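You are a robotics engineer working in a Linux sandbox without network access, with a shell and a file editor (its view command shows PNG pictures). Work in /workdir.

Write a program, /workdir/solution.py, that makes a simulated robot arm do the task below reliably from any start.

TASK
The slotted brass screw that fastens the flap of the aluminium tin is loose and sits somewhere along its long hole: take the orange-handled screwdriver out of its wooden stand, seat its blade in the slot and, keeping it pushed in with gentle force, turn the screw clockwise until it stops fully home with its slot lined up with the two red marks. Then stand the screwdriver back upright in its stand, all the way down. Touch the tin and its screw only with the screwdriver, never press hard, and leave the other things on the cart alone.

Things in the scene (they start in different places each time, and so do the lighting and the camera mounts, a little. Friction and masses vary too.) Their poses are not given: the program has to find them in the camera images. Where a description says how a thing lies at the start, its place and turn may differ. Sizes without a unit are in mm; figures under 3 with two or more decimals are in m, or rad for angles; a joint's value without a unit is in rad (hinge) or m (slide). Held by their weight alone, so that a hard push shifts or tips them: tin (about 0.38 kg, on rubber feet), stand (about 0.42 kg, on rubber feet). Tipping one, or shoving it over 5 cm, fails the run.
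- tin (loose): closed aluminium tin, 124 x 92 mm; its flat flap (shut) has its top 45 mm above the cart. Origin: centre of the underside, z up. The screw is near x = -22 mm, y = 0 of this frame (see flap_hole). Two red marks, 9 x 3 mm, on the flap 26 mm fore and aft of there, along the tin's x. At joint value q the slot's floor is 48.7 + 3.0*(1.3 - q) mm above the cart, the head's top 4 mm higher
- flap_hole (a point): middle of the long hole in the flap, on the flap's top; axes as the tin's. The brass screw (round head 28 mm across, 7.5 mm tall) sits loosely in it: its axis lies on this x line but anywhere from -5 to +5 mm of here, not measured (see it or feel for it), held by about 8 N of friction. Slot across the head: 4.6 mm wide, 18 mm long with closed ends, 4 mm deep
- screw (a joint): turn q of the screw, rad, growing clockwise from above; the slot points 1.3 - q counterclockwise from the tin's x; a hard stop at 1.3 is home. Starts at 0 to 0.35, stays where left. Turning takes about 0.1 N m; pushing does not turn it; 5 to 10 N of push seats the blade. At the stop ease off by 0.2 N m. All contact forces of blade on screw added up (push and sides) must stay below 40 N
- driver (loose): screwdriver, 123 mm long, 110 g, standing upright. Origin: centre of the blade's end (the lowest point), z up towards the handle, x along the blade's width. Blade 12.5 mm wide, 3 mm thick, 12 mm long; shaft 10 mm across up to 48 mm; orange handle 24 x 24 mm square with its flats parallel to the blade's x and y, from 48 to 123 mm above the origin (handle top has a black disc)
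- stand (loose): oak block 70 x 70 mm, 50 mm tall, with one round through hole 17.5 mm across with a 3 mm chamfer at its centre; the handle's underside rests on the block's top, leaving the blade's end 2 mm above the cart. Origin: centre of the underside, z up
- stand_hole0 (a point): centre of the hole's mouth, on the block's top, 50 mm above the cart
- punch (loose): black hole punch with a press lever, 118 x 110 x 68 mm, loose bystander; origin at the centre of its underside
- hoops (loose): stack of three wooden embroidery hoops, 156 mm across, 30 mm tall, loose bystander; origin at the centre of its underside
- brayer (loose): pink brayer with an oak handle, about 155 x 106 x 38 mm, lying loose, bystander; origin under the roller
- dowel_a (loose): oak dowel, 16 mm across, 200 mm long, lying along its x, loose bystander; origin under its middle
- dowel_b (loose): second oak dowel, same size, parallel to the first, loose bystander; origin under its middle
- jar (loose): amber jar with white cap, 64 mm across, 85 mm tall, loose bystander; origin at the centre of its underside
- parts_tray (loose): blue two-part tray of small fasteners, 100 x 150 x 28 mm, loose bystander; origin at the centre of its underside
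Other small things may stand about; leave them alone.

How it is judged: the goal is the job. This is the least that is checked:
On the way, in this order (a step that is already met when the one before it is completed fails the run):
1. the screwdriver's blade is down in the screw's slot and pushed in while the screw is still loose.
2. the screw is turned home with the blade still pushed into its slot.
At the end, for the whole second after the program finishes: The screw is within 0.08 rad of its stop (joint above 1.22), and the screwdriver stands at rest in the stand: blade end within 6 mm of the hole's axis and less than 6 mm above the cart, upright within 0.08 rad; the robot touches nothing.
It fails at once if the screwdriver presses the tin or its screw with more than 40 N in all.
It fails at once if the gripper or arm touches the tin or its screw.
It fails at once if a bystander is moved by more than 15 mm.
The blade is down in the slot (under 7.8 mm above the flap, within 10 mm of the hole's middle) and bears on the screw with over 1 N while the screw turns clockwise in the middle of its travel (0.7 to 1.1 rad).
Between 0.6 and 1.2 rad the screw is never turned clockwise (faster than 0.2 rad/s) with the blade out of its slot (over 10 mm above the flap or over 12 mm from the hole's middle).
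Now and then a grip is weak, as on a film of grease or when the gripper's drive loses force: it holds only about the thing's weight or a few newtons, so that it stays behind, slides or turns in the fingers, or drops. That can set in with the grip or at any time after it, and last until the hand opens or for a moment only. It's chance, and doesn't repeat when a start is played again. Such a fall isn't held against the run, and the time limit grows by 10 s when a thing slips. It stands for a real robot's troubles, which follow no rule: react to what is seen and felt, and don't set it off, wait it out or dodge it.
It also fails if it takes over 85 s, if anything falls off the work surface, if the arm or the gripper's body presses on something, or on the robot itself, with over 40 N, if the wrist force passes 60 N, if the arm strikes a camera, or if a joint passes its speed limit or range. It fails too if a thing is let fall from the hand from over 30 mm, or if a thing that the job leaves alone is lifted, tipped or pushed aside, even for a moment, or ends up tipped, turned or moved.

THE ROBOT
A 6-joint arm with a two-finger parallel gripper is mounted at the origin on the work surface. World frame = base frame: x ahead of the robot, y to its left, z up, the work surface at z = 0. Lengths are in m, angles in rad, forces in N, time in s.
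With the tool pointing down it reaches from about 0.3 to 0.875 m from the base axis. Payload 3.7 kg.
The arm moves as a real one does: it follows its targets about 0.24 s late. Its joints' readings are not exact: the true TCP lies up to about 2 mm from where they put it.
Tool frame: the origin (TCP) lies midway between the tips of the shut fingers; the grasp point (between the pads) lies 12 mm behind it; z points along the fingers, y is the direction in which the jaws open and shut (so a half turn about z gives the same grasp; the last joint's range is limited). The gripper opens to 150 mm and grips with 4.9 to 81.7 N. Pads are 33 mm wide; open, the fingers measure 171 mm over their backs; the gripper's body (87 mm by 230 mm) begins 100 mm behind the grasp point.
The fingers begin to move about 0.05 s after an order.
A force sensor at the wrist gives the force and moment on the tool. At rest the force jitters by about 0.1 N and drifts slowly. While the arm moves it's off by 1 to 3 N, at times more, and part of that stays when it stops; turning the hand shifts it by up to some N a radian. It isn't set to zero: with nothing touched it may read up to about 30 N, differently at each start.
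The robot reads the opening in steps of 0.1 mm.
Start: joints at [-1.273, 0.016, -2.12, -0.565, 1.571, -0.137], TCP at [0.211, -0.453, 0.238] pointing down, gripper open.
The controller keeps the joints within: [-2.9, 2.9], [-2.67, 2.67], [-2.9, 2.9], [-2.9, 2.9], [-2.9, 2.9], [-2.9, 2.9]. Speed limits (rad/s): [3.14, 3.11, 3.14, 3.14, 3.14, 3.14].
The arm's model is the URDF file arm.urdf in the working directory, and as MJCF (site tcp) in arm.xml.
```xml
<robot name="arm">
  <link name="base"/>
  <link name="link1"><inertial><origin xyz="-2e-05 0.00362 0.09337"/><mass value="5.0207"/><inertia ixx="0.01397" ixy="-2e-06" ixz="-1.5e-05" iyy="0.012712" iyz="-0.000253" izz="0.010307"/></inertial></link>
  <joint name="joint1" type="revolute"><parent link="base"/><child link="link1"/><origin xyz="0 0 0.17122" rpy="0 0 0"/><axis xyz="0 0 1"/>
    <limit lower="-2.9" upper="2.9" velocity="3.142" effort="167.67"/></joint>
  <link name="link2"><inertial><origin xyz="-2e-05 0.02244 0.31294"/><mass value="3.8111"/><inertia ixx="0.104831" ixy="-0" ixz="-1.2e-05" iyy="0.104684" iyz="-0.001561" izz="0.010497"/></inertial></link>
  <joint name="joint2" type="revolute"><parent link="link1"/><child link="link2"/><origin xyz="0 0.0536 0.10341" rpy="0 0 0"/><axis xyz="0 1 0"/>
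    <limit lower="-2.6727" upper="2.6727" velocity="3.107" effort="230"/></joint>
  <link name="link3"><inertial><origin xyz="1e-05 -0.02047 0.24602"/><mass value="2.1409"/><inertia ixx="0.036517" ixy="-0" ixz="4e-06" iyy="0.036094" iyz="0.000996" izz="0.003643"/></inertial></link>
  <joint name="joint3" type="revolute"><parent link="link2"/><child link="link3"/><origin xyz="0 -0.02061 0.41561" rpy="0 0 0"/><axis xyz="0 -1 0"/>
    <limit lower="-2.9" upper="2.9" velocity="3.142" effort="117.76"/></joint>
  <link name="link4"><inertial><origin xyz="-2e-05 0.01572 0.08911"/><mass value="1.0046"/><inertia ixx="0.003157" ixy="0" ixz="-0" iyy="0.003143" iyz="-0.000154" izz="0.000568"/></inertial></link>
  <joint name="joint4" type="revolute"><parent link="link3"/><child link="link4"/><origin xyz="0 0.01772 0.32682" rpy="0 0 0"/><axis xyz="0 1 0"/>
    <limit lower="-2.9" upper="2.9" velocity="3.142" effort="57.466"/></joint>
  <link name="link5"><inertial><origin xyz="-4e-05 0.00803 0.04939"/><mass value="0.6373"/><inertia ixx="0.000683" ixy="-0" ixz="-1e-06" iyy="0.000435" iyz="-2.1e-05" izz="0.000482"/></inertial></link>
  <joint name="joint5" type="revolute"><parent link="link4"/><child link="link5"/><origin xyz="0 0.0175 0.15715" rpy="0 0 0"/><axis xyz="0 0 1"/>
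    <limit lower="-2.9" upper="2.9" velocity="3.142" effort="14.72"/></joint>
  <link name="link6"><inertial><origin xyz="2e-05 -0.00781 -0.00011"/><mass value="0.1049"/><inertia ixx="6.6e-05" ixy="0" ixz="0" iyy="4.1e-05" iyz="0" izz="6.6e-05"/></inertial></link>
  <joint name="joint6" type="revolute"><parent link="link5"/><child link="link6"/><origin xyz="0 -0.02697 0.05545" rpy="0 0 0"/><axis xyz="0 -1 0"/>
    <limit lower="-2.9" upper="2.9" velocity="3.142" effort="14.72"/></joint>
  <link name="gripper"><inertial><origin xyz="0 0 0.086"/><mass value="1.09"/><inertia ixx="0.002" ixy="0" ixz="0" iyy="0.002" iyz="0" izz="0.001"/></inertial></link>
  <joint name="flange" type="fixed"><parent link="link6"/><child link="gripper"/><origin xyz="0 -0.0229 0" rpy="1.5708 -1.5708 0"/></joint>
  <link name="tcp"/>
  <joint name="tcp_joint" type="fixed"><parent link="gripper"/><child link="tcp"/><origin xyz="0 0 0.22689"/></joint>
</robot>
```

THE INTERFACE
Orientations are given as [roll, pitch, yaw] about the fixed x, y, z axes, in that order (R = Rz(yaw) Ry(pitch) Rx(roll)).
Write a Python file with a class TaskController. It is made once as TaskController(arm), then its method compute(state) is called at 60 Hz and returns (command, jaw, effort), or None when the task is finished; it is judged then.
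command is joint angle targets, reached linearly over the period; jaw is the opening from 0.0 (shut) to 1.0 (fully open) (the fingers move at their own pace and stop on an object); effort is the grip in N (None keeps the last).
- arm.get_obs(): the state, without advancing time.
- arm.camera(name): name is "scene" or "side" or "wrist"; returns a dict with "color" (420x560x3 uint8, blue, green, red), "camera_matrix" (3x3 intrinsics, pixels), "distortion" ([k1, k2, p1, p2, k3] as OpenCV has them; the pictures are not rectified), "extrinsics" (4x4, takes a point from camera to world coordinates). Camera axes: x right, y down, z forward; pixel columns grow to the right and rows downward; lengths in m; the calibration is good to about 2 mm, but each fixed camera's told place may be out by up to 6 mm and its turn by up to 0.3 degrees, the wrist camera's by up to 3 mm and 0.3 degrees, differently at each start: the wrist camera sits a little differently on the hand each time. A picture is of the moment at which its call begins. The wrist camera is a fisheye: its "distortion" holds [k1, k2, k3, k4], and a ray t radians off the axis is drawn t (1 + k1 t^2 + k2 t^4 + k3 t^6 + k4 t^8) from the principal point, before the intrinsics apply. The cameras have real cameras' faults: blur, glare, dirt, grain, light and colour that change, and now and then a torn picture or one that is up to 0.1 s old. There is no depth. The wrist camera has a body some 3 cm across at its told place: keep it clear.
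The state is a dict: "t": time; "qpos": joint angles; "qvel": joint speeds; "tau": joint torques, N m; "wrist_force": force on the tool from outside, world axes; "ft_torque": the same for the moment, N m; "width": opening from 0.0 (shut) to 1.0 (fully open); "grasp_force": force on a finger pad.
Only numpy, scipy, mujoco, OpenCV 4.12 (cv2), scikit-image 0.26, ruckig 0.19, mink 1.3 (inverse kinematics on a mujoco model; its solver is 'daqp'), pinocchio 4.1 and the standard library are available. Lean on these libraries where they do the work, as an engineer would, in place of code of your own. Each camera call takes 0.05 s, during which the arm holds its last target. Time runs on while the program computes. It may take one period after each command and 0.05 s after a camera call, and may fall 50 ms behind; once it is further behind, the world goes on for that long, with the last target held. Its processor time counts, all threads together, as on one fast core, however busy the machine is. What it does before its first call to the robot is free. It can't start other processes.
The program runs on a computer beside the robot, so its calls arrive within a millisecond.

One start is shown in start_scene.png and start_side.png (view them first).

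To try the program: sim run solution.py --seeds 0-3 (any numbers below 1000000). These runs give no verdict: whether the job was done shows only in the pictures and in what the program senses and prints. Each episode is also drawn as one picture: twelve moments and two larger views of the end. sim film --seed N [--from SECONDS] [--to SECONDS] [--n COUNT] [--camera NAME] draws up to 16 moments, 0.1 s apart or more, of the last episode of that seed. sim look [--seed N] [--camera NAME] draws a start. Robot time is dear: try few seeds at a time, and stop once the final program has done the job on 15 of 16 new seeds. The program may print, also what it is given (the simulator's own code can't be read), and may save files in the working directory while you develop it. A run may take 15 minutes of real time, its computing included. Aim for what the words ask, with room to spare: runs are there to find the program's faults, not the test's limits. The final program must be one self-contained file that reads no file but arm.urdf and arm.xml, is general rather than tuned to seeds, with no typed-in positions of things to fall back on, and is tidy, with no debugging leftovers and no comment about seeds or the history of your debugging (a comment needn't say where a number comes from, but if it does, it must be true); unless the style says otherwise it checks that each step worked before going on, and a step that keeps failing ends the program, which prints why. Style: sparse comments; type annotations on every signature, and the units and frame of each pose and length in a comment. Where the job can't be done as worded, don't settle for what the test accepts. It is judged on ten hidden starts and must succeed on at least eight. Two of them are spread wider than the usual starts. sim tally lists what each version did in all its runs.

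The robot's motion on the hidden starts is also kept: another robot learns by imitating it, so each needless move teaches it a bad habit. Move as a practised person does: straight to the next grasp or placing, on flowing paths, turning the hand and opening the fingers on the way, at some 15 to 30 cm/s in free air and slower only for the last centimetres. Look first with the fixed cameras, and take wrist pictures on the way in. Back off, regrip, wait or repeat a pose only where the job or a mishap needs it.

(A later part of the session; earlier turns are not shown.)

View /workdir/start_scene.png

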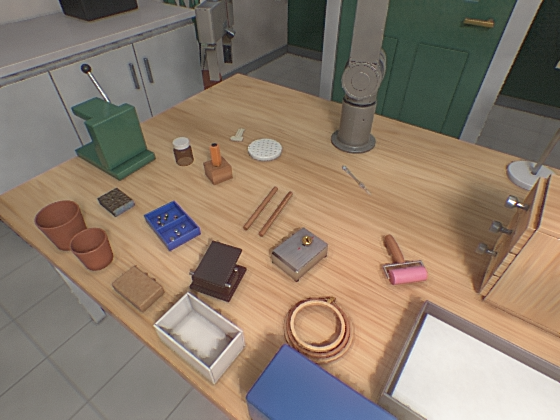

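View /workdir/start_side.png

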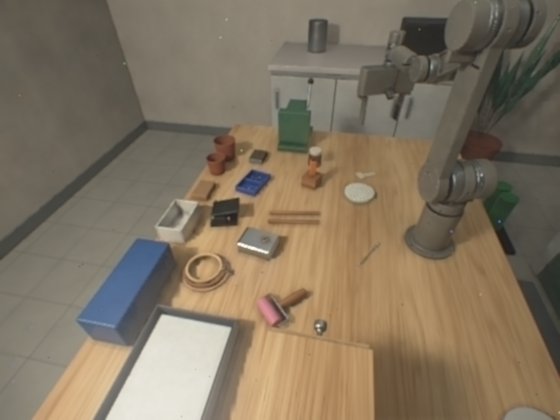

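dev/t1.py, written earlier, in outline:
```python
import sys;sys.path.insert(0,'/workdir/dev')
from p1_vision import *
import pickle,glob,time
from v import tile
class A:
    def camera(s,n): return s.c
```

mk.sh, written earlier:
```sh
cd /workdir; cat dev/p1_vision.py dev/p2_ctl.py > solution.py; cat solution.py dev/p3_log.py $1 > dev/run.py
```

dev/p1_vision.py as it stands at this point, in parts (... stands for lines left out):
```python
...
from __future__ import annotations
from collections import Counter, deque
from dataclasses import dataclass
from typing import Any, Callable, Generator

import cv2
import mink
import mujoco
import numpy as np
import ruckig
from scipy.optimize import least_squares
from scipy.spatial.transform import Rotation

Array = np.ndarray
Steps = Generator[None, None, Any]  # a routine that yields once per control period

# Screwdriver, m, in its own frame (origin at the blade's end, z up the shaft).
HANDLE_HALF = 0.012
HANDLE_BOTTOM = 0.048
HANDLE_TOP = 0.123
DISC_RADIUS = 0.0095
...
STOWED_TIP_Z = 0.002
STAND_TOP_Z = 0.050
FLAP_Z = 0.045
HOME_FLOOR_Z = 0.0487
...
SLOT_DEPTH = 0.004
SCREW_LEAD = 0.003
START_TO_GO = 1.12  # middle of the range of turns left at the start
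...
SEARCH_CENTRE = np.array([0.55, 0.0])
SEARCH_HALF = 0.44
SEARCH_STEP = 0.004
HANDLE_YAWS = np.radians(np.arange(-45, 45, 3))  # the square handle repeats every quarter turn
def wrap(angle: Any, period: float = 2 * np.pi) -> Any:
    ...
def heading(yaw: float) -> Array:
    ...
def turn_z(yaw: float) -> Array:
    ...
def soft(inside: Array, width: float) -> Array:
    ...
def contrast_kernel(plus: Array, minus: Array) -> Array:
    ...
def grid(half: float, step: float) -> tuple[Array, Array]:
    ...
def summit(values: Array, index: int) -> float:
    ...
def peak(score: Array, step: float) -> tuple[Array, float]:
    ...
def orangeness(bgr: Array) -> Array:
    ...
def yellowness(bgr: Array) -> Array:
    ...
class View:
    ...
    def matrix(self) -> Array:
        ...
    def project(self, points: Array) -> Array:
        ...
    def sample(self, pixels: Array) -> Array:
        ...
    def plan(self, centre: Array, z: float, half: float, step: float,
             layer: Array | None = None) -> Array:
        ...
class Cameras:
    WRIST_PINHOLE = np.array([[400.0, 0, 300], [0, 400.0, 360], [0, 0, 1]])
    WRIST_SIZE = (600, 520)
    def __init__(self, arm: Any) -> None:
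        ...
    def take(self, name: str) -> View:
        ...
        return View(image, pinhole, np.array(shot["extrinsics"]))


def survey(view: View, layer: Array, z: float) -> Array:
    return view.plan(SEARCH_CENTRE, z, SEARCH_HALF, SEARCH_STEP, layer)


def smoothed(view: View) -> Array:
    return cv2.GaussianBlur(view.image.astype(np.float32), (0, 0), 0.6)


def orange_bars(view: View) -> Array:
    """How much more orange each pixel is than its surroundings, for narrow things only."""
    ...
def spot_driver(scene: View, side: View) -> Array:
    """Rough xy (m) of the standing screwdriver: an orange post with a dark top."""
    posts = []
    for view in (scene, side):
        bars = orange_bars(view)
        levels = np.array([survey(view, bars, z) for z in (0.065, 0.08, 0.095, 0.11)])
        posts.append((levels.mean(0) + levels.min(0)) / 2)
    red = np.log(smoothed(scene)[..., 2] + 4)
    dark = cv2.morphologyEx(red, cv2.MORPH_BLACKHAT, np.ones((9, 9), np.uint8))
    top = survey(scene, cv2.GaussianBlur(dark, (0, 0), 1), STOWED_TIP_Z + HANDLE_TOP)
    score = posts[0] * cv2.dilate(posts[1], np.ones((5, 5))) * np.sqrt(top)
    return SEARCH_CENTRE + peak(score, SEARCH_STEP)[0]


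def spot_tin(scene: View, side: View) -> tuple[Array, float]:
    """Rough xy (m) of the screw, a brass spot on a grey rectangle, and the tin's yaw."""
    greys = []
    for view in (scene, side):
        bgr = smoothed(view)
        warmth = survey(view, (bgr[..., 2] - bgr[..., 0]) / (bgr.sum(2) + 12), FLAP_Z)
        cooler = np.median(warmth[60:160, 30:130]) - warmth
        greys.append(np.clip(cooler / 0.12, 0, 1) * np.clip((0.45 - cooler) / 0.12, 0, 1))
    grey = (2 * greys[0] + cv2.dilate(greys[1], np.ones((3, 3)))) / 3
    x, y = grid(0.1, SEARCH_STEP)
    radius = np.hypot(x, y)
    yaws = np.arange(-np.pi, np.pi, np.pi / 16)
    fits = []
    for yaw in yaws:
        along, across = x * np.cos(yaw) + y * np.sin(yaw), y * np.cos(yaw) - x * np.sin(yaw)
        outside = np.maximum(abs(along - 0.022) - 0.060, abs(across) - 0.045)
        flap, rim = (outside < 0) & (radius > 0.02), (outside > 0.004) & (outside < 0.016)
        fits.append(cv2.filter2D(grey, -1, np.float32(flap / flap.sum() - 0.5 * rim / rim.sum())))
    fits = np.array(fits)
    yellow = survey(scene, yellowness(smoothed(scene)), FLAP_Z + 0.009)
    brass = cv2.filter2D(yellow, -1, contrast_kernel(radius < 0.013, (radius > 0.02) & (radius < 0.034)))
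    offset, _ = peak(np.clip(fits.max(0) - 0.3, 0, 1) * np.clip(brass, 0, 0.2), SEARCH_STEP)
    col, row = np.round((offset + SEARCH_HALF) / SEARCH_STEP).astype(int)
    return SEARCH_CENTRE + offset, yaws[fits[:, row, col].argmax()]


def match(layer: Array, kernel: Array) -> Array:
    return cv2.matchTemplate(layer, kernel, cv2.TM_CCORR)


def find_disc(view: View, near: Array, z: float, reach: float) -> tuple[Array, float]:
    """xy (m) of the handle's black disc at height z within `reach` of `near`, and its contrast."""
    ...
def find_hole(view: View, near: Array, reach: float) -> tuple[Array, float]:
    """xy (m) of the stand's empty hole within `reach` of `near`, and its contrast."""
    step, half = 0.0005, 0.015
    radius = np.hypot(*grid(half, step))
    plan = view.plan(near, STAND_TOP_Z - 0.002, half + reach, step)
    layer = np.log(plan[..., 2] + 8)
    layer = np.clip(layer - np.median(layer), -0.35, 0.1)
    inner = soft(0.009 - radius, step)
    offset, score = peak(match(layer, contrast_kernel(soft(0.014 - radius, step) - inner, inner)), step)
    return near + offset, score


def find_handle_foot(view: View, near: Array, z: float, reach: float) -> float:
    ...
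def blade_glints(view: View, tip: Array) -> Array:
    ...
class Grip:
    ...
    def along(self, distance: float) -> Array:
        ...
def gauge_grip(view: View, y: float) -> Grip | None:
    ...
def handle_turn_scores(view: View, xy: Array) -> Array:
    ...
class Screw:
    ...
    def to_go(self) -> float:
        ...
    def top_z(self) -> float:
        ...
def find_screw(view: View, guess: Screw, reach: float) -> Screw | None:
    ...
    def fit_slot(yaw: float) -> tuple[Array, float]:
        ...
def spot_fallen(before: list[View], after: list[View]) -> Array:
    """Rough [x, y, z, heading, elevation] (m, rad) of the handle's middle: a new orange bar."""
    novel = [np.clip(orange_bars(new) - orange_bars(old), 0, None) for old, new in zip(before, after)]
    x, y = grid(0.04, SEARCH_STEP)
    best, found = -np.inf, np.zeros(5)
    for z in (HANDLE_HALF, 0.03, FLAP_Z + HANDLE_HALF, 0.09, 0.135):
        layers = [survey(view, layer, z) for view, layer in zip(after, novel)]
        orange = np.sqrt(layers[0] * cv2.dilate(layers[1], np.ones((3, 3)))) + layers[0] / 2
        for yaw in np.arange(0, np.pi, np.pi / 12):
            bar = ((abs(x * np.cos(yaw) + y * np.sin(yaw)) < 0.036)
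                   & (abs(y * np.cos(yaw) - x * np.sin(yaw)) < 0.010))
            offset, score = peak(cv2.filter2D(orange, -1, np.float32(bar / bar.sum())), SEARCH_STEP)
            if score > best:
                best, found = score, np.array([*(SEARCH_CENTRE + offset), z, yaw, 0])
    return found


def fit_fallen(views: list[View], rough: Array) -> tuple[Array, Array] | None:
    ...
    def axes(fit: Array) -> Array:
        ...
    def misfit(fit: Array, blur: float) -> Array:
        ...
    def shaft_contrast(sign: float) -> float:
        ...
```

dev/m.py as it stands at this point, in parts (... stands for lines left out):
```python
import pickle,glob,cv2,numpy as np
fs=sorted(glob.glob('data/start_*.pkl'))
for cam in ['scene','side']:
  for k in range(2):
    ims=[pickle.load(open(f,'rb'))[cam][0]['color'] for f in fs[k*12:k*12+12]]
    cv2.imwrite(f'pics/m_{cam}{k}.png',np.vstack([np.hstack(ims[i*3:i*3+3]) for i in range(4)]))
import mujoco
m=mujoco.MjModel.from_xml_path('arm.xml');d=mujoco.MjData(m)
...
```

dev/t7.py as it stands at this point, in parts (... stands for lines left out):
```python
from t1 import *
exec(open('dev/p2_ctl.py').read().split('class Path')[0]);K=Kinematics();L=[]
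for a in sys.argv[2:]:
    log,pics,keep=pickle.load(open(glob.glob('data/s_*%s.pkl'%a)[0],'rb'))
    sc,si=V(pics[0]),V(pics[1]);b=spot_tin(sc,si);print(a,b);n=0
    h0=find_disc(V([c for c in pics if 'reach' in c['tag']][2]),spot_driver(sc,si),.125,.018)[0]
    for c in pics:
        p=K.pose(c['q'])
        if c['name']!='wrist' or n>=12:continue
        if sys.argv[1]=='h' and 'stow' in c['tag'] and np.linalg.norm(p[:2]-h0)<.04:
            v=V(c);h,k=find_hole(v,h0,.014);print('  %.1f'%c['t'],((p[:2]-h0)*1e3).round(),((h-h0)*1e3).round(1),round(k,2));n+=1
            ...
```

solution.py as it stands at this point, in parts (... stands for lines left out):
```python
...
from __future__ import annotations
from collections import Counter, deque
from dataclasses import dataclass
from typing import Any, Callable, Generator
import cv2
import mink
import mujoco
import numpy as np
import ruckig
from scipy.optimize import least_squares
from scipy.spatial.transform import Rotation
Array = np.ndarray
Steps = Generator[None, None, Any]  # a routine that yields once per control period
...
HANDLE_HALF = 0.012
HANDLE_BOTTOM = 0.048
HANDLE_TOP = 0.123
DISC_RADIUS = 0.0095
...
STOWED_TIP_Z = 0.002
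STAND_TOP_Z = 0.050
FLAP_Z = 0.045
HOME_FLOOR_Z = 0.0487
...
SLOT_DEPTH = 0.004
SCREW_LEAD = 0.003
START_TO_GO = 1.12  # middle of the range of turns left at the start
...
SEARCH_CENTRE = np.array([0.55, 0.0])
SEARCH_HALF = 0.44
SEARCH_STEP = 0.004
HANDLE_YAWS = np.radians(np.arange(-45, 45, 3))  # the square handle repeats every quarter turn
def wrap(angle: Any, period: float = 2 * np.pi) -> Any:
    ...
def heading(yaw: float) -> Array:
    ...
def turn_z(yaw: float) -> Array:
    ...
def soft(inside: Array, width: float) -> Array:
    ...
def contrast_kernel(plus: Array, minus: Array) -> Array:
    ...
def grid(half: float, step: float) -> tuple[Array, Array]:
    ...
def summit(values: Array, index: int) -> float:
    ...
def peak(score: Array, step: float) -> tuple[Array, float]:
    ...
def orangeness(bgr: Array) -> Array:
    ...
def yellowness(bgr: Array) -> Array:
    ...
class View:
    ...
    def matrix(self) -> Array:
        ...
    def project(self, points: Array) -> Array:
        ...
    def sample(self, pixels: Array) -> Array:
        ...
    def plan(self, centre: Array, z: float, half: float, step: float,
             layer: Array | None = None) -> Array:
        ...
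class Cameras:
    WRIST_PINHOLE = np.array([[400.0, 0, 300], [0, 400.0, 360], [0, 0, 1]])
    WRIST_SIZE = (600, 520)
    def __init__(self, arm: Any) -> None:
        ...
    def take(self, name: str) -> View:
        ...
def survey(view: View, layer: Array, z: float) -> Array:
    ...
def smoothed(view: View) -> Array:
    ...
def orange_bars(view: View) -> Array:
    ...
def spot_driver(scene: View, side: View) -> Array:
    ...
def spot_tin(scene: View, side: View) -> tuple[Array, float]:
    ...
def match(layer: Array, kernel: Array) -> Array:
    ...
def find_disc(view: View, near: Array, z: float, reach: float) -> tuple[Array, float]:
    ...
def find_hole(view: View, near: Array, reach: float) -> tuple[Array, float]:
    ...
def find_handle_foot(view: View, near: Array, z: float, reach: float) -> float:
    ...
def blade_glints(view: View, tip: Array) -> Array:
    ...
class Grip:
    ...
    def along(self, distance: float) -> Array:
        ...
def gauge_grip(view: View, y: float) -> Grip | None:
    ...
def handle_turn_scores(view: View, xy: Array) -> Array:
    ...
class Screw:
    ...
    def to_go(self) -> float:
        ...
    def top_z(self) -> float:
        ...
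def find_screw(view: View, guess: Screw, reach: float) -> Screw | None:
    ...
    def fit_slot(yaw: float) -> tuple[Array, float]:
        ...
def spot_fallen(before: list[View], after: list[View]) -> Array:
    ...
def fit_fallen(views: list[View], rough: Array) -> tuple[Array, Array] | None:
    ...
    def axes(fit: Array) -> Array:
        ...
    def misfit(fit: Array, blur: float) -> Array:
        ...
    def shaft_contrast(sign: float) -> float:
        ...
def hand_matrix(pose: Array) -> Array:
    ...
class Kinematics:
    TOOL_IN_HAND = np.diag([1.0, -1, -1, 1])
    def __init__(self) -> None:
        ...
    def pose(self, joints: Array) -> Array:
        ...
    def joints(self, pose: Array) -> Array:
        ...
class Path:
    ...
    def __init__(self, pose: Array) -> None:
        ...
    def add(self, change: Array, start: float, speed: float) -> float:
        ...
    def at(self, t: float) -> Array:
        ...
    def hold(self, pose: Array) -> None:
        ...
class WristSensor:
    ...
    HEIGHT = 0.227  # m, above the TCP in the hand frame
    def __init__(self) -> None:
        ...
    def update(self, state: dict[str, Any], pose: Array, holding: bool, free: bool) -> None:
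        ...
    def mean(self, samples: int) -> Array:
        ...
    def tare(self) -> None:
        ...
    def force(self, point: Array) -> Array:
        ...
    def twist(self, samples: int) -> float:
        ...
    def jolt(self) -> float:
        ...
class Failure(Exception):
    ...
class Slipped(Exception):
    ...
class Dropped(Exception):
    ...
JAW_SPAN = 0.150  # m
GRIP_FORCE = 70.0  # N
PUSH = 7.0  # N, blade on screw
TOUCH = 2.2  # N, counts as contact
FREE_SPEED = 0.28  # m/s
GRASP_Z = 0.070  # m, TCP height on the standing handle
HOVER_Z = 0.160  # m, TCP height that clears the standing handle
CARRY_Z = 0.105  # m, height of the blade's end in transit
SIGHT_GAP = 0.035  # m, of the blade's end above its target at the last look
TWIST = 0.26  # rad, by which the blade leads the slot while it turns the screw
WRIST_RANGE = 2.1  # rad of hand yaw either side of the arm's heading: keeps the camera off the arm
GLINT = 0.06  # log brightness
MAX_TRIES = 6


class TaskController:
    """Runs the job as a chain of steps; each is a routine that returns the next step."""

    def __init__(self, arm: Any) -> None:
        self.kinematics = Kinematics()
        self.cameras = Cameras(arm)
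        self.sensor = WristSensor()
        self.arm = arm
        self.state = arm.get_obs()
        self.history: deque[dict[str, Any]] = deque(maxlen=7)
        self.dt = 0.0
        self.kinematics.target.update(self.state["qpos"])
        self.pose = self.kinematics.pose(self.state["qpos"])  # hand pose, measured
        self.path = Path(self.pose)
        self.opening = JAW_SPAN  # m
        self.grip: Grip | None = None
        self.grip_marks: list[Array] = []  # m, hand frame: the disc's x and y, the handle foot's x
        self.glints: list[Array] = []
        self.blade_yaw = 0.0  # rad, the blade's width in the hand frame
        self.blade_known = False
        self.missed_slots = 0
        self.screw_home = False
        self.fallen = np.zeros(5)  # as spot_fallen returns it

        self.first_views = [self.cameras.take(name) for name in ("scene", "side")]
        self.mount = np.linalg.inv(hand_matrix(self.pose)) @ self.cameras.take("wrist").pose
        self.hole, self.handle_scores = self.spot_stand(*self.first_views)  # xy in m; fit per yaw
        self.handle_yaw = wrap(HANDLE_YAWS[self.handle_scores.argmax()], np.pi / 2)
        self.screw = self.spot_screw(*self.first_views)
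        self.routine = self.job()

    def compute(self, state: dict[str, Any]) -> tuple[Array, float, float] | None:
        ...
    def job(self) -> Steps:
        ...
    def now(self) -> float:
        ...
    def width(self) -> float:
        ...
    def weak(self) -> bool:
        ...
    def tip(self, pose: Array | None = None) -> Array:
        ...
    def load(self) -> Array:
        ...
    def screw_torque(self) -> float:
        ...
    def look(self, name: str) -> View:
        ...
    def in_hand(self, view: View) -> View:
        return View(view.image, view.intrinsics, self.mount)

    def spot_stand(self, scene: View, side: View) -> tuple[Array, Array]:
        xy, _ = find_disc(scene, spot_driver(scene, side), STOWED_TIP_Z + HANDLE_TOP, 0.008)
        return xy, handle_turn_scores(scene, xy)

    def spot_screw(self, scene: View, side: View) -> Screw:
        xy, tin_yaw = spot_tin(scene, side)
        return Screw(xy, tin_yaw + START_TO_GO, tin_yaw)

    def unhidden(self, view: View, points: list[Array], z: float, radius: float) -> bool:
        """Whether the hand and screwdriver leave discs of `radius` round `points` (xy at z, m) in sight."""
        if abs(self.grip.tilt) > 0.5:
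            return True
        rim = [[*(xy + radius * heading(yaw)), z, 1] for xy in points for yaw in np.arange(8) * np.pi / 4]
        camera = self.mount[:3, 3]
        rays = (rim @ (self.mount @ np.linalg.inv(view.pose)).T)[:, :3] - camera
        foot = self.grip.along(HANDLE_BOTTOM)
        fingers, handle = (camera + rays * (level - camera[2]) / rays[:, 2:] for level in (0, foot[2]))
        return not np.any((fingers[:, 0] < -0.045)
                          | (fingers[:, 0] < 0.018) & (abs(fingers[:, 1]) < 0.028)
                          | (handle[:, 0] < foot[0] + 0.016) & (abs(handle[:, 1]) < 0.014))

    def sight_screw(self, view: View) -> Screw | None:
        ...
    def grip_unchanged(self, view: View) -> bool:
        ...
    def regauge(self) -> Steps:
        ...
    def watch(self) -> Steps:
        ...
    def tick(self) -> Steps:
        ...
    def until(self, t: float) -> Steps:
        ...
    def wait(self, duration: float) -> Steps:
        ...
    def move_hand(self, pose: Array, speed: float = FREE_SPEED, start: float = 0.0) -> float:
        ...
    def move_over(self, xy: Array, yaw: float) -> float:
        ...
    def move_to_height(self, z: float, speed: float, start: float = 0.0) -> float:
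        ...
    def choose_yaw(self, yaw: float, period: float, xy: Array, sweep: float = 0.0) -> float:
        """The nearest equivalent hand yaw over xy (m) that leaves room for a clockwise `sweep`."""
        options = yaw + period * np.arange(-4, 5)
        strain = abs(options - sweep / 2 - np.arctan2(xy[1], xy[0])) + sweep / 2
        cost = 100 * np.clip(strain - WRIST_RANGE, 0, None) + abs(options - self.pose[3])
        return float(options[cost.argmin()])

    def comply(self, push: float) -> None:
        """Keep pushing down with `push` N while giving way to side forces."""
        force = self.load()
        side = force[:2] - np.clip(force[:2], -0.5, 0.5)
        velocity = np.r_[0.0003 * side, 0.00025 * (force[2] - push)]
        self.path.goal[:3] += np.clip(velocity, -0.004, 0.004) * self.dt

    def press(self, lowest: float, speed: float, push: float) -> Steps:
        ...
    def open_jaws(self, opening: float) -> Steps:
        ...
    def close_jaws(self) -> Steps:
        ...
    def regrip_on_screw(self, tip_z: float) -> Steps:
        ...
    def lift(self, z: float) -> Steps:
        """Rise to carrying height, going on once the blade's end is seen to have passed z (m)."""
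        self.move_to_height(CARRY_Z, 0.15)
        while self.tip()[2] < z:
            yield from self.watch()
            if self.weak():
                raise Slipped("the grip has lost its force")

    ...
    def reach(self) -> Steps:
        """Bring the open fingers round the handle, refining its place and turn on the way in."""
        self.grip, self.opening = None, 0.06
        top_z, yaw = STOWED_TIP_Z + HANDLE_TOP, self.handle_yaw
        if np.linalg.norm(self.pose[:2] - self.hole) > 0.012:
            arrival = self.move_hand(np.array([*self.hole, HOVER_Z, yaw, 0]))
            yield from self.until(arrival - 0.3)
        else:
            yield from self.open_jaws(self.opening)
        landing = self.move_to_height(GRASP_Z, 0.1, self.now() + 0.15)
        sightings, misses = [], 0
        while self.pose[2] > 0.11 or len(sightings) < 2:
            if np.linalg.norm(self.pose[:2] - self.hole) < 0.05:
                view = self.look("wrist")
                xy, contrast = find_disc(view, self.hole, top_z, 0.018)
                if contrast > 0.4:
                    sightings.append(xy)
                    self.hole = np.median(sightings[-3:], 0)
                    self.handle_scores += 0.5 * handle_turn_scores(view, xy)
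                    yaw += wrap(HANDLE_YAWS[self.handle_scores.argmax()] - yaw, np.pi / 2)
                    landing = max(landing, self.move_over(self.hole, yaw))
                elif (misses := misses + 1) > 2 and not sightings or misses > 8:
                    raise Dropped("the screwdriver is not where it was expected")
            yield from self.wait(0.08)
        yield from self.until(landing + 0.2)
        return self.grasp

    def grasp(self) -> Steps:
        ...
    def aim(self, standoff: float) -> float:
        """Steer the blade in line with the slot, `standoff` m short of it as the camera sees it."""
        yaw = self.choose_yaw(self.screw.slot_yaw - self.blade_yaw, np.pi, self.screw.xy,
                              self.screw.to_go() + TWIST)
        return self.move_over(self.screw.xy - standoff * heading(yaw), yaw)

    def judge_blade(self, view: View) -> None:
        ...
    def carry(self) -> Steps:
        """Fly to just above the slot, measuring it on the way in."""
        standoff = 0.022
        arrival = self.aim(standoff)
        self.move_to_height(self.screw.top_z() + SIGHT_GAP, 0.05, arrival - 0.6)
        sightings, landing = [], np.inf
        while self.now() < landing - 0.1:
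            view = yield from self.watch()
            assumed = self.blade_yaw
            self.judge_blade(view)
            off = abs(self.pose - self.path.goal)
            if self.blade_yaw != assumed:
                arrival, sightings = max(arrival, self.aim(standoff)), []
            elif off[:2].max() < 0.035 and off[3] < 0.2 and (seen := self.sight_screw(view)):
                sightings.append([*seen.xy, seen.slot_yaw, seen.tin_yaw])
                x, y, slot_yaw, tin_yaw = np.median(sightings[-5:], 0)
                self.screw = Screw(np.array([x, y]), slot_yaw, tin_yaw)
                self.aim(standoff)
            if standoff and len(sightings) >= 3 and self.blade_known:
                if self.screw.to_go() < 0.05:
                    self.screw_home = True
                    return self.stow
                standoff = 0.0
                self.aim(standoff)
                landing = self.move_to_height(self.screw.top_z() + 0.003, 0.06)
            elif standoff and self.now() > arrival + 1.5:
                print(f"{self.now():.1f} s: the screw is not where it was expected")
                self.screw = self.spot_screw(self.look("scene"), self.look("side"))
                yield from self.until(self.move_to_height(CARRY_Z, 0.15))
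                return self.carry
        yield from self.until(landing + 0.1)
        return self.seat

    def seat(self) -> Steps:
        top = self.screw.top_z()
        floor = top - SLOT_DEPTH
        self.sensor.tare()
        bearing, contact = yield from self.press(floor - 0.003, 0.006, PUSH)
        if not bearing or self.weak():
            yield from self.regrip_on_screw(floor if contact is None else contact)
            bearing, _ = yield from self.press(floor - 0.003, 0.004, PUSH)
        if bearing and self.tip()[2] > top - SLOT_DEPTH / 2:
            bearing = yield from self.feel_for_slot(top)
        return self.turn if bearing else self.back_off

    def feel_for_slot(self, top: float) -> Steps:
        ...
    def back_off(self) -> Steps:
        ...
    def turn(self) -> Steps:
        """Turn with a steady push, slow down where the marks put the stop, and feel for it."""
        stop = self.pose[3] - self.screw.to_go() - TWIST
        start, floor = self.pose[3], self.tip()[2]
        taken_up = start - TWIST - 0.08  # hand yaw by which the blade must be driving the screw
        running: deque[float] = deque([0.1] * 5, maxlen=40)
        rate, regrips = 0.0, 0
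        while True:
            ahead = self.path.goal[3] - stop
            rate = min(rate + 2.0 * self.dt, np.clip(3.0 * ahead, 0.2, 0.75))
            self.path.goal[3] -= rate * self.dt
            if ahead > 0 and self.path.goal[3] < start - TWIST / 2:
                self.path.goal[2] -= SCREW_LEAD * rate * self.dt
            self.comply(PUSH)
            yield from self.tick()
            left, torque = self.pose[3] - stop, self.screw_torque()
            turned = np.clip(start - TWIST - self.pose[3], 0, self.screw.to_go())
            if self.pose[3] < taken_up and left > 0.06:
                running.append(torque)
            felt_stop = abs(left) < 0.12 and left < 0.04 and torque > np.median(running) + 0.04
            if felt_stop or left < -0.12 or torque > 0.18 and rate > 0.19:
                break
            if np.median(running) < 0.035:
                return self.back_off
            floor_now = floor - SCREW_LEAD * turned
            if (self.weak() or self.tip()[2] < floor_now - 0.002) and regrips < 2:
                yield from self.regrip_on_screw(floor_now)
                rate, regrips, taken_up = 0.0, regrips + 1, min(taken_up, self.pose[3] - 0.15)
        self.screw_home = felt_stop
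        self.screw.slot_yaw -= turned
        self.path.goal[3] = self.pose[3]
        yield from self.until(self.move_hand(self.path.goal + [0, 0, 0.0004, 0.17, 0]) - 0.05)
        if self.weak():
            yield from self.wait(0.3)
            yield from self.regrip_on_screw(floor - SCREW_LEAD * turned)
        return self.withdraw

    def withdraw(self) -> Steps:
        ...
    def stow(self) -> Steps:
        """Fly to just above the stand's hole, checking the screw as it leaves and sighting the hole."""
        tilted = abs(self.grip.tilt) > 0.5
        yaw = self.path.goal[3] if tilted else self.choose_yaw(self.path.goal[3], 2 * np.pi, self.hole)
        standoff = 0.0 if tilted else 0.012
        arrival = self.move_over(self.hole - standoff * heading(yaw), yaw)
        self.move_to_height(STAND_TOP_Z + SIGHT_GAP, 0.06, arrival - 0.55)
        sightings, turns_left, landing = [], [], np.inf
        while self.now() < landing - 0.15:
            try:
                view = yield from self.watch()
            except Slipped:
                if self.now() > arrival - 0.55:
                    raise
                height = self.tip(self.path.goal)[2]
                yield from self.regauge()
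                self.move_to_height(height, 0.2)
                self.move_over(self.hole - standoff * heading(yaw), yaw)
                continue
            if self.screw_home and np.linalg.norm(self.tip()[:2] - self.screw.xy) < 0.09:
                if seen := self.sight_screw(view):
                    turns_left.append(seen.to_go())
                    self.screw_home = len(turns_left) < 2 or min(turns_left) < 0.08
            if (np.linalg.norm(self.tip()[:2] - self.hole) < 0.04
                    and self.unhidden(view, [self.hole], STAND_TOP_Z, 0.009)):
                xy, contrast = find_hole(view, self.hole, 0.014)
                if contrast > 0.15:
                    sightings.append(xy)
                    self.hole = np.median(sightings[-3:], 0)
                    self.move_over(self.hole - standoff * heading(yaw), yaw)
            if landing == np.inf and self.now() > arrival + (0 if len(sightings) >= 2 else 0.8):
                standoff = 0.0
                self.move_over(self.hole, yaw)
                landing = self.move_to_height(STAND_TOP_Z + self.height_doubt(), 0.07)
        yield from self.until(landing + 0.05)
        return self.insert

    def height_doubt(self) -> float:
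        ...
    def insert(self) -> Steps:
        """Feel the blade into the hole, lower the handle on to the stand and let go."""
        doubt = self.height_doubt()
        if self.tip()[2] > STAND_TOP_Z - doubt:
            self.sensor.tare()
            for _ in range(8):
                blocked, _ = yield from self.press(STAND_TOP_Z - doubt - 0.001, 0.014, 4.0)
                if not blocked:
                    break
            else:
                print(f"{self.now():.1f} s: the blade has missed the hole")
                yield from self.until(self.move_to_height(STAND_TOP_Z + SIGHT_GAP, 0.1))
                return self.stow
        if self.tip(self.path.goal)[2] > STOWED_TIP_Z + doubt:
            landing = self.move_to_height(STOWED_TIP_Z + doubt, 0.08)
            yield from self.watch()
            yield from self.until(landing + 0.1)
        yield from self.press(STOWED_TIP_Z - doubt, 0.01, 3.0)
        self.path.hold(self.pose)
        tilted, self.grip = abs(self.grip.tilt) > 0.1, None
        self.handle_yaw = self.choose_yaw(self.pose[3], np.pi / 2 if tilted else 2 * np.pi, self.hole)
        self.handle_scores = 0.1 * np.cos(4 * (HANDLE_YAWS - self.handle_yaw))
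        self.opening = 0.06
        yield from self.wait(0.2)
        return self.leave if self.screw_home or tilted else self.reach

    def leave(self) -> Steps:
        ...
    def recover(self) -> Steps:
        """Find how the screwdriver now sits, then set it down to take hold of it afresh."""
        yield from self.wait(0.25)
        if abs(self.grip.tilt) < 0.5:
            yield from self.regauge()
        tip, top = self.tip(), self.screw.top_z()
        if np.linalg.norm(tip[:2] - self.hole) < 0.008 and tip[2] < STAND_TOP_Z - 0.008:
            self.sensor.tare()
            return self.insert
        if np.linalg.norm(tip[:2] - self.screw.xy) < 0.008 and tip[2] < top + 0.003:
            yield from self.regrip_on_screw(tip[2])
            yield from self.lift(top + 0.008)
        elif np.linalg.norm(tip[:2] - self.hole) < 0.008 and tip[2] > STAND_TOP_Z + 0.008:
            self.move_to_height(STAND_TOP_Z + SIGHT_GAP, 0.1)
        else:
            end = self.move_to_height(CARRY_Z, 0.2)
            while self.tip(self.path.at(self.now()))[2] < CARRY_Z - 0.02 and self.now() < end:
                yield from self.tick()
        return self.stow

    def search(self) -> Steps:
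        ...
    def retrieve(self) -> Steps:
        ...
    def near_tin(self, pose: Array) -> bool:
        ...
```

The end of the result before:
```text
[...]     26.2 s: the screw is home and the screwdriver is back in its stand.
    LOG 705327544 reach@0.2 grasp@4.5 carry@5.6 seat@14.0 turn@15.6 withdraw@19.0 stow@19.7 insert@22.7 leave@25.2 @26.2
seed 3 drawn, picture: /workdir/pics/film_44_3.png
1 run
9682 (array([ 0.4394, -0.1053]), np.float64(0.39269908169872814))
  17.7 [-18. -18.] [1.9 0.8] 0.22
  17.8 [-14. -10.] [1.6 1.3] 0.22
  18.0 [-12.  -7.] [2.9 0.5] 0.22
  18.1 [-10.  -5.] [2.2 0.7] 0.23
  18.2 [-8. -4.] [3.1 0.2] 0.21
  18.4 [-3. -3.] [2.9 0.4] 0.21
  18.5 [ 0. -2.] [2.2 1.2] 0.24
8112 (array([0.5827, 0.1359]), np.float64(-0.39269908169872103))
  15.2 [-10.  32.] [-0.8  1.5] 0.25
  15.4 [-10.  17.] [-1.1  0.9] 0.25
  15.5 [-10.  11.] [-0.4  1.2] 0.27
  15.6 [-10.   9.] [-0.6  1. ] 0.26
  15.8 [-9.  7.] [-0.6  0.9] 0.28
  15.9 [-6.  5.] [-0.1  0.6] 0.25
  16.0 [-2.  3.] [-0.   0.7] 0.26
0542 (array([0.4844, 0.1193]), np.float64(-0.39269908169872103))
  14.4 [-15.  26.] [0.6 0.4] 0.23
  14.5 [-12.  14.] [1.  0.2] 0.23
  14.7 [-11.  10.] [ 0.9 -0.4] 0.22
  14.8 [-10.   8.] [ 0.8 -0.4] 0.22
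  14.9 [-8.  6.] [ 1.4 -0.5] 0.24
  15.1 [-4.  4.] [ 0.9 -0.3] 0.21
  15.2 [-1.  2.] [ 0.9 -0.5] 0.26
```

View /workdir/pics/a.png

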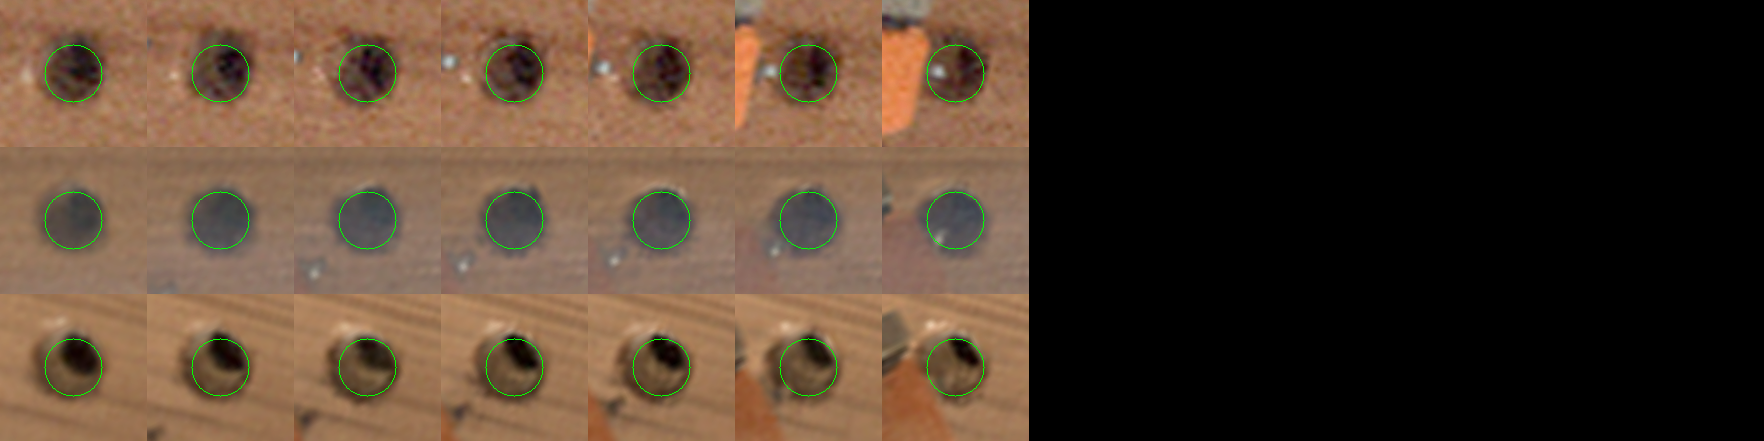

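```bash
cd /workdir; python3 dev/t7.py s 7544 | sed 's/np.float64//g'
```

View /workdir/pics/a.png

```text
7544 (array([ 0.4943, -0.2021]), (0.19634954084936584))
  7.2 [ 0.4961 -0.1549  0.1735  0.7822 -0.0004] None
  7.3 [ 0.4894 -0.1795  0.1698  0.6334 -0.0009] None
  7.5 [ 0.4836 -0.194   0.1649  0.4639 -0.0004] None
  7.6 [ 0.4797 -0.1994  0.1622  0.2806 -0.0002] None
  7.7 [ 0.4771 -0.1997  0.1604  0.1007  0.0011] None
  7.9 [ 0.4752 -0.1986  0.1599 -0.051   0.0013] Screw(xy=array([ 0.4901, -0.2067]), slot_yaw=1.1064933634472467, tin_yaw=(0.05192987051607734))
  8.0 [ 0.4739 -0.1977  0.1598 -0.1564  0.0011] Screw(xy=array([ 0.4901, -0.2071]), slot_yaw=1.101056582172644, tin_yaw=(0.06407764748179146))
  8.1 [ 0.4733 -0.197   0.1598 -0.2132  0.0011] Screw(xy=array([ 0.4899, -0.2075]), slot_yaw=1.1051991601873172, tin_yaw=(0.06545177657731616))
  8.3 [ 0.4732 -0.1966  0.1598 -0.2385  0.0005] Screw(xy=array([ 0.4899, -0.2074]), slot_yaw=1.1088358972971175, tin_yaw=(0.06336327376026007))
  8.4 [ 0.4731 -0.1964  0.1597 -0.2484  0.0004] Screw(xy=array([ 0.4897, -0.2073]), slot_yaw=1.1045017410025648, tin_yaw=(0.06446164349994676))
  8.5 [ 0.4731 -0.1963  0.1597 -0.2522  0.0003] Screw(xy=array([ 0.4898, -0.2074]), slot_yaw=1.1010826439104995, tin_yaw=(0.06408539672118163))
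  8.7 [ 0.4731 -0.1963  0.1597 -0.2536  0.0002] Screw(xy=array([ 0.4898, -0.2074]), slot_yaw=1.108213492423538, tin_yaw=(0.06589472344183589))
```

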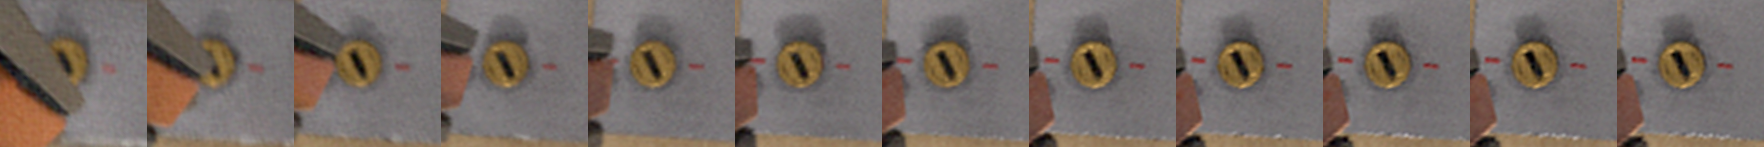

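```bash
cd /workdir; python3 - <<'E'
s=open('dev/p1_vision.py').read()
a=s.index("    offset, _ = peak(np.clip(fits");b=s.index("def match(")
s=s[:a]+'''    score = np.clip(fits.max(0) - 0.3, 0, 1) * np.clip(brass, 0, 0.2)
    cells = peak_local_max(score, min_distance=12, num_peaks=3, exclude_border=False)
    return [(SEARCH_CENTRE - SEARCH_HALF + SEARCH_STEP * np.array([col, row]), yaws[fits[:, row, col].argmax()])
            for row, col in cells]


'''+s[b:]
s=s.replace("def spot_tin(scene: View, side: View) -> tuple[Array, float]:","def spot_tin(scene: View, side: View) -> list[tuple[Array, float]]:").replace('Rough xy (m) of the screw, a brass spot on a grey rectangle, and the tin\'s yaw.','Likely places of a brass spot on a grey rectangle, best first: its xy (m) and the tin\'s yaw.')
s=s.replace("import Rotation\n","import Rotation\nfrom skimage.feature import peak_local_max\n")
s=s.replace('''soft(0.014 - radius, step) - inner, inner)), step)
    return near + offset, score''','''soft(0.014 - radius, step) - inner, inner)), step)
    towards_camera = view.pose[:2, 3] - near  # the chamfer looks dark on this side only
    return near + offset - 0.0012 * towards_camera / np.linalg.norm(towards_camera), score''')
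open('dev/p1_vision.py','w').write(s)
E
cat > dev/t8.py <<'E'
from t1 import *
import p1_vision as pv
for f in sorted(glob.glob('data/start_*.pkl')):
    D=pickle.load(open(f,'rb'));sc,si=V(D['scene'][0],'scene'),V(D['side'][0],'side');o=[]
    for xy,y in spot_tin(sc,si):
        r=find_screw(sc,Screw(xy,y+1.12,y),.008);o.append('%s %.2f %s'%(xy.round(3),y,r and np.r_[r.xy,r.tin_yaw,r.to_go()].round(3)))
    print(' | '.join(o))
E
python3 dev/t8.py
```

```text
[ 0.438 -0.104] 0.39 None | [ 0.754 -0.08 ] 1.57 None | [0.894 0.44 ] -1.77 None
[0.43  0.144] -0.39 [ 0.428  0.144 -0.357  1.076] | [0.902 0.44 ] -2.95 None | [0.99  0.296] -3.14 None
[ 0.454 -0.072] -0.20 [ 0.457 -0.072 -0.192  0.782] | [ 0.758 -0.088] 1.77 None | [0.886 0.44 ] -1.57 None
[0.582 0.136] -0.39 None | [0.99  0.308] -3.14 None | [0.914 0.44 ] -3.14 None
[0.486 0.12 ] -0.39 [ 0.484  0.118 -0.345  0.901] | [0.91 0.44] -3.14 None | [0.886 0.244] 1.77 None
[ 0.494 -0.204] 0.20 None | [0.91 0.44] -2.95 None | [0.83  0.316] -0.20 None
[ 0.47  -0.164] -0.20 [ 0.468 -0.167 -0.209  0.901] | [0.882 0.44 ] -1.57 None | [0.886 0.248] 1.77 None
[0.454 0.104] 0.00 None | [0.906 0.44 ] -3.14 None | [0.99  0.296] 1.57 None
[0.558 0.152] 0.20 None | [0.894 0.44 ] -1.77 None | [0.99  0.272] 1.18 None
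[ 0.602 -0.192] 0.20 [ 0.603 -0.192  0.218  0.852] | [ 0.77 -0.1 ] 2.36 None | [0.898 0.44 ] -2.16 None
[0.51  0.132] -0.39 [ 0.506  0.13  -0.355  1.262] | [0.99  0.288] 1.57 None | [0.894 0.44 ] -0.59 None
[ 0.442 -0.076] -0.20 None | [0.89 0.44] -1.57 None | [ 0.734 -0.328] 1.57 None
[ 0.594 -0.224] -0.20 [ 0.592 -0.225 -0.195  1.031] | [ 0.778 -0.084] 2.16 None | [0.91  0.436] -3.14 None
[0.438 0.112] -0.20 None | [ 0.782 -0.092] 1.96 None | [0.918 0.44 ] -3.14 None
[ 0.47 -0.08] 0.39 None | [0.914 0.436] -3.14 None | [ 0.762 -0.32 ] 1.37 None
[0.618 0.192] -0.39 [ 0.617  0.189 -0.364  1.266] | [0.89 0.44] -1.77 None | [0.99  0.272] 1.18 None
[0.63  0.104] 0.00 [ 0.629  0.102 -0.114  1.049] | [0.99  0.296] 1.57 None | [0.906 0.44 ] -2.16 None
[ 0.506 -0.236] 0.00 None | [0.91 0.44] -2.95 None | [ 0.766 -0.196] -2.75 None
[ 0.502 -0.216] -0.20 None | [0.898 0.44 ] -1.96 None | [ 0.774 -0.324] 1.57 None
[ 0.462 -0.196] 0.00 None | [0.918 0.44 ] -3.14 None | [0.702 0.044] -0.79 None
[ 0.518 -0.184] -0.20 [ 0.522 -0.183 -0.359  1.027] | [0.898 0.44 ] -1.77 None | [0.99  0.272] 1.18 None
[0.43  0.212] -0.39 None | [ 0.75  -0.268] -2.55 None | [0.914 0.44 ] -3.14 None
[0.642 0.148] -0.20 [ 0.642  0.148 -0.313  1.24 ] | [ 0.718 -0.06 ] 1.77 None | [0.87 0.44] -1.57 None
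[ 0.61 -0.12] 0.20 None | [ 0.698 -0.16 ] 2.36 None | [0.894 0.44 ] -2.16 None
```

```bash
cd /workdir; python3 - <<'E'
s=open('dev/p1_vision.py').read()
s=s.replace('''def smoothed(''','''def within_reach() -> Array:
    """Mask of the surveyed cells that the arm can work on."""
    x, y = grid(SEARCH_HALF, SEARCH_STEP)
    distance = np.hypot(x + SEARCH_CENTRE[0], y + SEARCH_CENTRE[1])
    return (distance > 0.28) & (distance < 0.88)


def smoothed(''')
s=s.replace("* np.sqrt(top)\n","* np.sqrt(top) * within_reach()\n").replace("np.clip(brass, 0, 0.2)\n","np.clip(brass, 0, 0.2) * within_reach()\n")
s=s.replace("+ layers[0] / 2\n","+ layers[0] / 2\n        orange *= within_reach()\n")
open('dev/p1_vision.py','w').write(s)

s=open('dev/p2_ctl.py').read()
def rep(a,b):
    global s
    assert s.count(a)==1,(s.count(a),a);s=s.replace(a,b)
rep("        self.screw = self.spot_screw(*self.first_views)\n","""        self.likely_screws = deque(Screw(xy, yaw + START_TO_GO, yaw) for xy, yaw in spot_tin(*self.first_views))
        self.screw = self.likely_screws[0]
        self.screw_seen = False
""")
a=s.index("    def spot_screw");b=s.index("    def unhidden");s=s[:a]+s[b:]
rep("0.00025 * (force[2] - push)]","(0.00012 if force[2] > push else 0.0003) * (force[2] - push)]")
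rep("""            yield from self.until(arrival - 0.3)
        else""","""            yield from self.until(arrival - 0.4)
        else""")
rep("GRASP_Z, 0.1, self.now() + 0.15)","GRASP_Z, 0.1)")
rep('''        """Steer the blade in line with the slot, `standoff` m short of it as the camera sees it."""
''','''        """Steer the blade in line with the slot, `standoff` m short of it as the camera sees it."""
        if standoff and self.blade_yaw:
            standoff += 0.014  # the near mark would lie behind the handle
''')
rep("standoff = 0.022\n","standoff = 0.024\n")
rep("""                self.aim(standoff)
            if standoff and len(sightings) >= 3""","""                self.screw_seen = True
                self.aim(standoff)
            if standoff and len(sightings) >= 2""")
rep("""            elif standoff and self.now() > arrival + 1.5:
""","""            elif 0 < standoff < 0.04 and self.now() > arrival + 0.7:
                standoff = 0.045
                arrival = self.aim(standoff)
            elif standoff and self.now() > arrival + 1.2:
""")
rep("""                self.screw = self.spot_screw(self.look("scene"), self.look("side"))
""","""                if not self.screw_seen:
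                    self.likely_screws.rotate(-1)
                    self.screw = self.likely_screws[0]
""")
rep("""        bearing, contact = yield from self.press(floor - 0.003, 0.006, PUSH)
""","""        bearing, contact = yield from self.press(floor + 0.0025, 0.007, PUSH)
        if not bearing:
            bearing, contact = yield from self.press(floor - 0.003, 0.004, PUSH)
""")
rep("self.path.goal[3] < start - TWIST / 2:","self.path.goal[3] < start - TWIST / 2 and self.load()[2] < PUSH + 1:")
rep("self.now() > arrival + (0 if len(sightings) >= 2 else 0.8)","self.now() > arrival + (-0.15 if len(sightings) >= 2 else 0.8)")
a=s.index("            for _ in range(8):\n                blocked");b=s.index("        if self.tip(self.path.goal)[2] > STOWED")
s=s[:a]+'''            for offset in HOLE_SEARCH:
                if any(offset):
                    rise = self.move_to_height(max(self.tip()[2], STAND_TOP_Z) + 0.002, 0.05)
                    yield from self.until(rise)
                    yaw = self.path.goal[3]
                    yield from self.until(self.move_over(self.hole + turn_z(yaw)[:2, :2] @ offset, yaw) + 0.1)
                blocked, _ = yield from self.press(STAND_TOP_Z - doubt - 0.001, 0.014, 4.0)
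                if not blocked:
                    break
                print(f"{self.now():.1f} s: the blade has missed the hole")
            else:
                yield from self.until(self.move_to_height(STAND_TOP_Z + SIGHT_GAP, 0.1))
                return self.recover
'''+s[b:]
rep("""            yield from self.watch()
            yield from self.until(landing + 0.1)
""","""            yield from self.wait(0.25)
            yield from self.watch()
            while self.now() < landing + 0.1:
                self.give_way()
                yield from self.tick()
""")
a=s.index("    def comply");b=s.index("    def press")
s=s[:a]+'''    def give_way(self) -> None:
        side = self.load()[:2]
        self.path.goal[:2] += np.clip(0.0003 * (side - np.clip(side, -0.5, 0.5)), -0.004, 0.004) * self.dt

    def comply(self, push: float) -> None:
        """Keep pushing down with `push` N while giving way to side forces."""
        excess = self.load()[2] - push
        self.path.goal[2] += min((0.00012 if excess > 0 else 0.0003) * excess, 0.004) * self.dt
        self.give_way()

'''+s[b:]
rep("MAX_TRIES = 6","""# Offsets (m, hand frame) tried in turn at the hole's mouth; the hand's x is the less certain.
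HOLE_SEARCH = [(0, 0), (-0.004, 0), (0.004, 0), (0, 0.004), (0, -0.004), (-0.008, 0), (0.008, 0)]
MAX_TRIES = 6""")
open('dev/p2_ctl.py','w').write(s)
E
sed -i 's/b=spot_tin(sc,si);/b=spot_tin(sc,si)[0];/' dev/t7.py; rm data/s_* data/ex_*; sh dev/mk.sh; sim run dev/run.py --seeds 1,3,5,6,7,9,11,12 | grep -v drawn
```

```text
seed 1: ran (23.27 s, 0.06 s of it while the program computed)
  peaks (forces smoothed over 0.04 s; joint_speed as a share of its limit): {'wrist_N': 14.61, 'joint_speed': 0.53}
  printed:
     seated: depth 3.6 togo 1.18 graspyaw -0.05 blade 0.0 glint 0.46 n2 tip [ -0.43   1.96 -68.66] [ 0.43 -0.11]
     turned: home True left 0.000 past 0.320 push [-1.71  0.61  6.46 14.22] side 7.4 T med 0.090 max 0.158
    22.0 s: the screw is home and the screwdriver is back in its stand.
    LOG 816184902 reach@0.2 grasp@4.9 carry@5.9 seat@9.3 turn@11.0 withdraw@14.8 stow@15.3 insert@18.4 leave@20.9 @21.9
seed 3: ran (22.59 s, 0.06 s of it while the program computed)
  peaks (forces smoothed over 0.04 s; joint_speed as a share of its limit): {'wrist_N': 11.13, 'joint_speed': 0.47}
  printed:
     seated: depth 4.1 togo 1.06 graspyaw 0.84 blade 1.6 glint 0.03 n5 tip [ -0.09  -0.3  -68.63] [ 0.49 -0.21]
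     turned: home True left 0.000 past 0.295 push [ 2.66  4.    6.38 10.68] side 4.5 T med 0.088 max 0.139
    21.3 s: the screw is home and the screwdriver is back in its stand.
    LOG 816261259 reach@0.2 grasp@4.3 carry@5.3 seat@9.3 turn@10.8 withdraw@14.2 stow@14.7 insert@17.7 leave@20.2 @21.2
seed 5: ran (24.85 s, 0.12 s of it while the program computed)
  peaks (forces smoothed over 0.04 s; joint_speed as a share of its limit): {'wrist_N': 10.43, 'joint_speed': 0.56}
  printed:
    5.2 s, grasp: the grip has lost its force
     seated: depth 3.8 togo 1.00 graspyaw -0.42 blade 0.0 glint 0.19 n2 tip [ -0.23  -1.48 -68.06] [ 0.46 -0.07]
     turned: home True left 0.000 past 0.298 push [0.74 3.63 6.78 9.41] side 7.3 T med 0.108 max 0.159
    23.5 s: the screw is home and the screwdriver is back in its stand.
    LOG 816130873 reach@0.2 grasp@4.5 recover@5.2 insert@5.5 reach@7.0 grasp@7.9 carry@9.0 seat@12.0 turn@13.4 withdraw@16.8 stow@17.3 insert@19.9 leave@22.4 @23.4
seed 6: ran (24.15 s, 0.12 s of it while the program computed)
  peaks (forces smoothed over 0.04 s; joint_speed as a share of its limit): {'wrist_N': 10.21, 'joint_speed': 0.4}
  printed:
    4.4 s, grasp: the grip has lost its force
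     seated: depth 3.8 togo 1.01 graspyaw -0.63 blade 0.0 glint 0.18 n2 tip [ -0.18  -1.13 -67.83] [0.45 0.1 ]
     turned: home True left 0.000 past 0.314 push [3.1  5.54 6.55 8.1 ] side 3.3 T med 0.085 max 0.142
    22.8 s: the screw is home and the screwdriver is back in its stand.
    LOG 816257129 reach@0.2 grasp@3.8 recover@4.4 insert@4.8 reach@6.3 grasp@7.1 carry@8.2 seat@11.0 turn@12.5 withdraw@16.0 stow@16.5 insert@19.2 leave@21.7 @22.7
seed 7: ran (27.94 s, 0.11 s of it while the program computed)
  peaks (forces smoothed over 0.04 s; joint_speed as a share of its limit): {'wrist_N': 23.98, 'joint_speed': 0.49}
  printed:
     seated: depth 4.0 togo 1.13 graspyaw -0.37 blade 0.0 glint 0.18 n2 tip [ -0.61   0.77 -68.42] [ 0.47 -0.17]
     turned: home True left 0.000 past 0.318 push [-1.54  0.07  6.32 12.98] side 7.2 T med 0.089 max 0.148
    20.5 s, insert: an unexpected knock
    21.9 s, insert: an unexpected knock
    23.2 s, insert: an unexpected knock
    24.6 s, insert: an unexpected knock
    26.6 s: the screw is home and the screwdriver is back in its stand.
    LOG 848421602 reach@0.2 grasp@4.7 carry@5.8 seat@9.2 turn@10.6 withdraw@14.3 stow@14.8 insert@17.8 recover@20.5 insert@20.8 recover@21.9 insert@22.2 recover@23.2 insert@23.5 recover@24.6 insert@24.9 leave@25.5 @26.5
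seed 9: ran (25.21 s, 0.06 s of it while the program computed)
  peaks (forces smoothed over 0.04 s; joint_speed as a share of its limit): {'wrist_N': 22.22, 'joint_speed': 0.45}
  printed:
     seated: depth 4.4 togo 0.97 graspyaw -0.00 blade 0.0 glint 0.49 n2 tip [ -0.08  -1.84 -68.63] [ 0.61 -0.2 ]
     turned: home True left 0.000 past 0.294 push [3.69 4.89 5.99 7.7 ] side 3.7 T med 0.091 max 0.152
    20.6 s, insert: an unexpected knock
    21.9 s, insert: an unexpected knock
    23.9 s: the screw is home and the screwdriver is back in its stand.
    LOG 849504709 reach@0.2 grasp@4.5 carry@5.6 seat@9.1 turn@10.7 withdraw@14.1 stow@14.7 insert@17.8 recover@20.6 insert@20.9 recover@21.9 insert@22.2 leave@22.9 @23.9
seed 11: ran (26.21 s, 0.06 s of it while the program computed)
  peaks (forces smoothed over 0.04 s; joint_speed as a share of its limit): {'wrist_N': 18.12, 'joint_speed': 0.24}
  printed:
     seated: depth 4.0 togo 1.27 graspyaw 0.05 blade 0.0 glint 0.44 n2 tip [ -0.49  -1.62 -68.52] [0.51 0.13]
     turned: home True left 0.000 past 0.300 push [ 3.73  4.44  6.73 10.14] side 3.7 T med 0.091 max 0.146
    18.7 s, insert: an unexpected knock
    20.1 s, insert: an unexpected knock
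    21.5 s, insert: an unexpected knock
    22.9 s, insert: an unexpected knock
    24.9 s: the screw is home and the screwdriver is back in its stand.
    LOG 857789417 reach@0.2 grasp@3.8 carry@4.9 seat@7.6 turn@9.1 withdraw@12.9 stow@13.4 insert@16.0 recover@18.7 insert@19.0 recover@20.1 insert@20.4 recover@21.5 insert@21.8 recover@22.9 insert@23.2 leave@23.9 @24.9
seed 12: ran (31.91 s, 0.14 s of it while the program computed)
  peaks (forces smoothed over 0.04 s; joint_speed as a share of its limit): {'wrist_N': 13.08, 'joint_speed': 0.51}
  printed:
    5.5 s, grasp: the grip has lost its force
    13.4 s: the blade is on the head, feeling for the slot
    14.7 s: the blade has not engaged the slot
     seated: depth 3.7 togo 1.14 graspyaw 0.63 blade 1.6 glint 0.07 n5 tip [ -0.02   0.12 -67.76] [ 0.44 -0.08]
     turned: home True left 0.000 past 0.296 push [2.9  3.74 6.47 9.62] side 4.7 T med 0.092 max 0.144
    30.5 s: the screw is home and the screwdriver is back in its stand.
    LOG 862858493 reach@0.2 grasp@4.9 recover@5.5 insert@5.8 reach@7.3 grasp@8.1 carry@9.1 seat@12.6 back_off@14.7 carry@15.4 seat@18.2 turn@19.6 withdraw@23.2 stow@23.7 insert@27.0 leave@29.5 @30.5
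8 run
```

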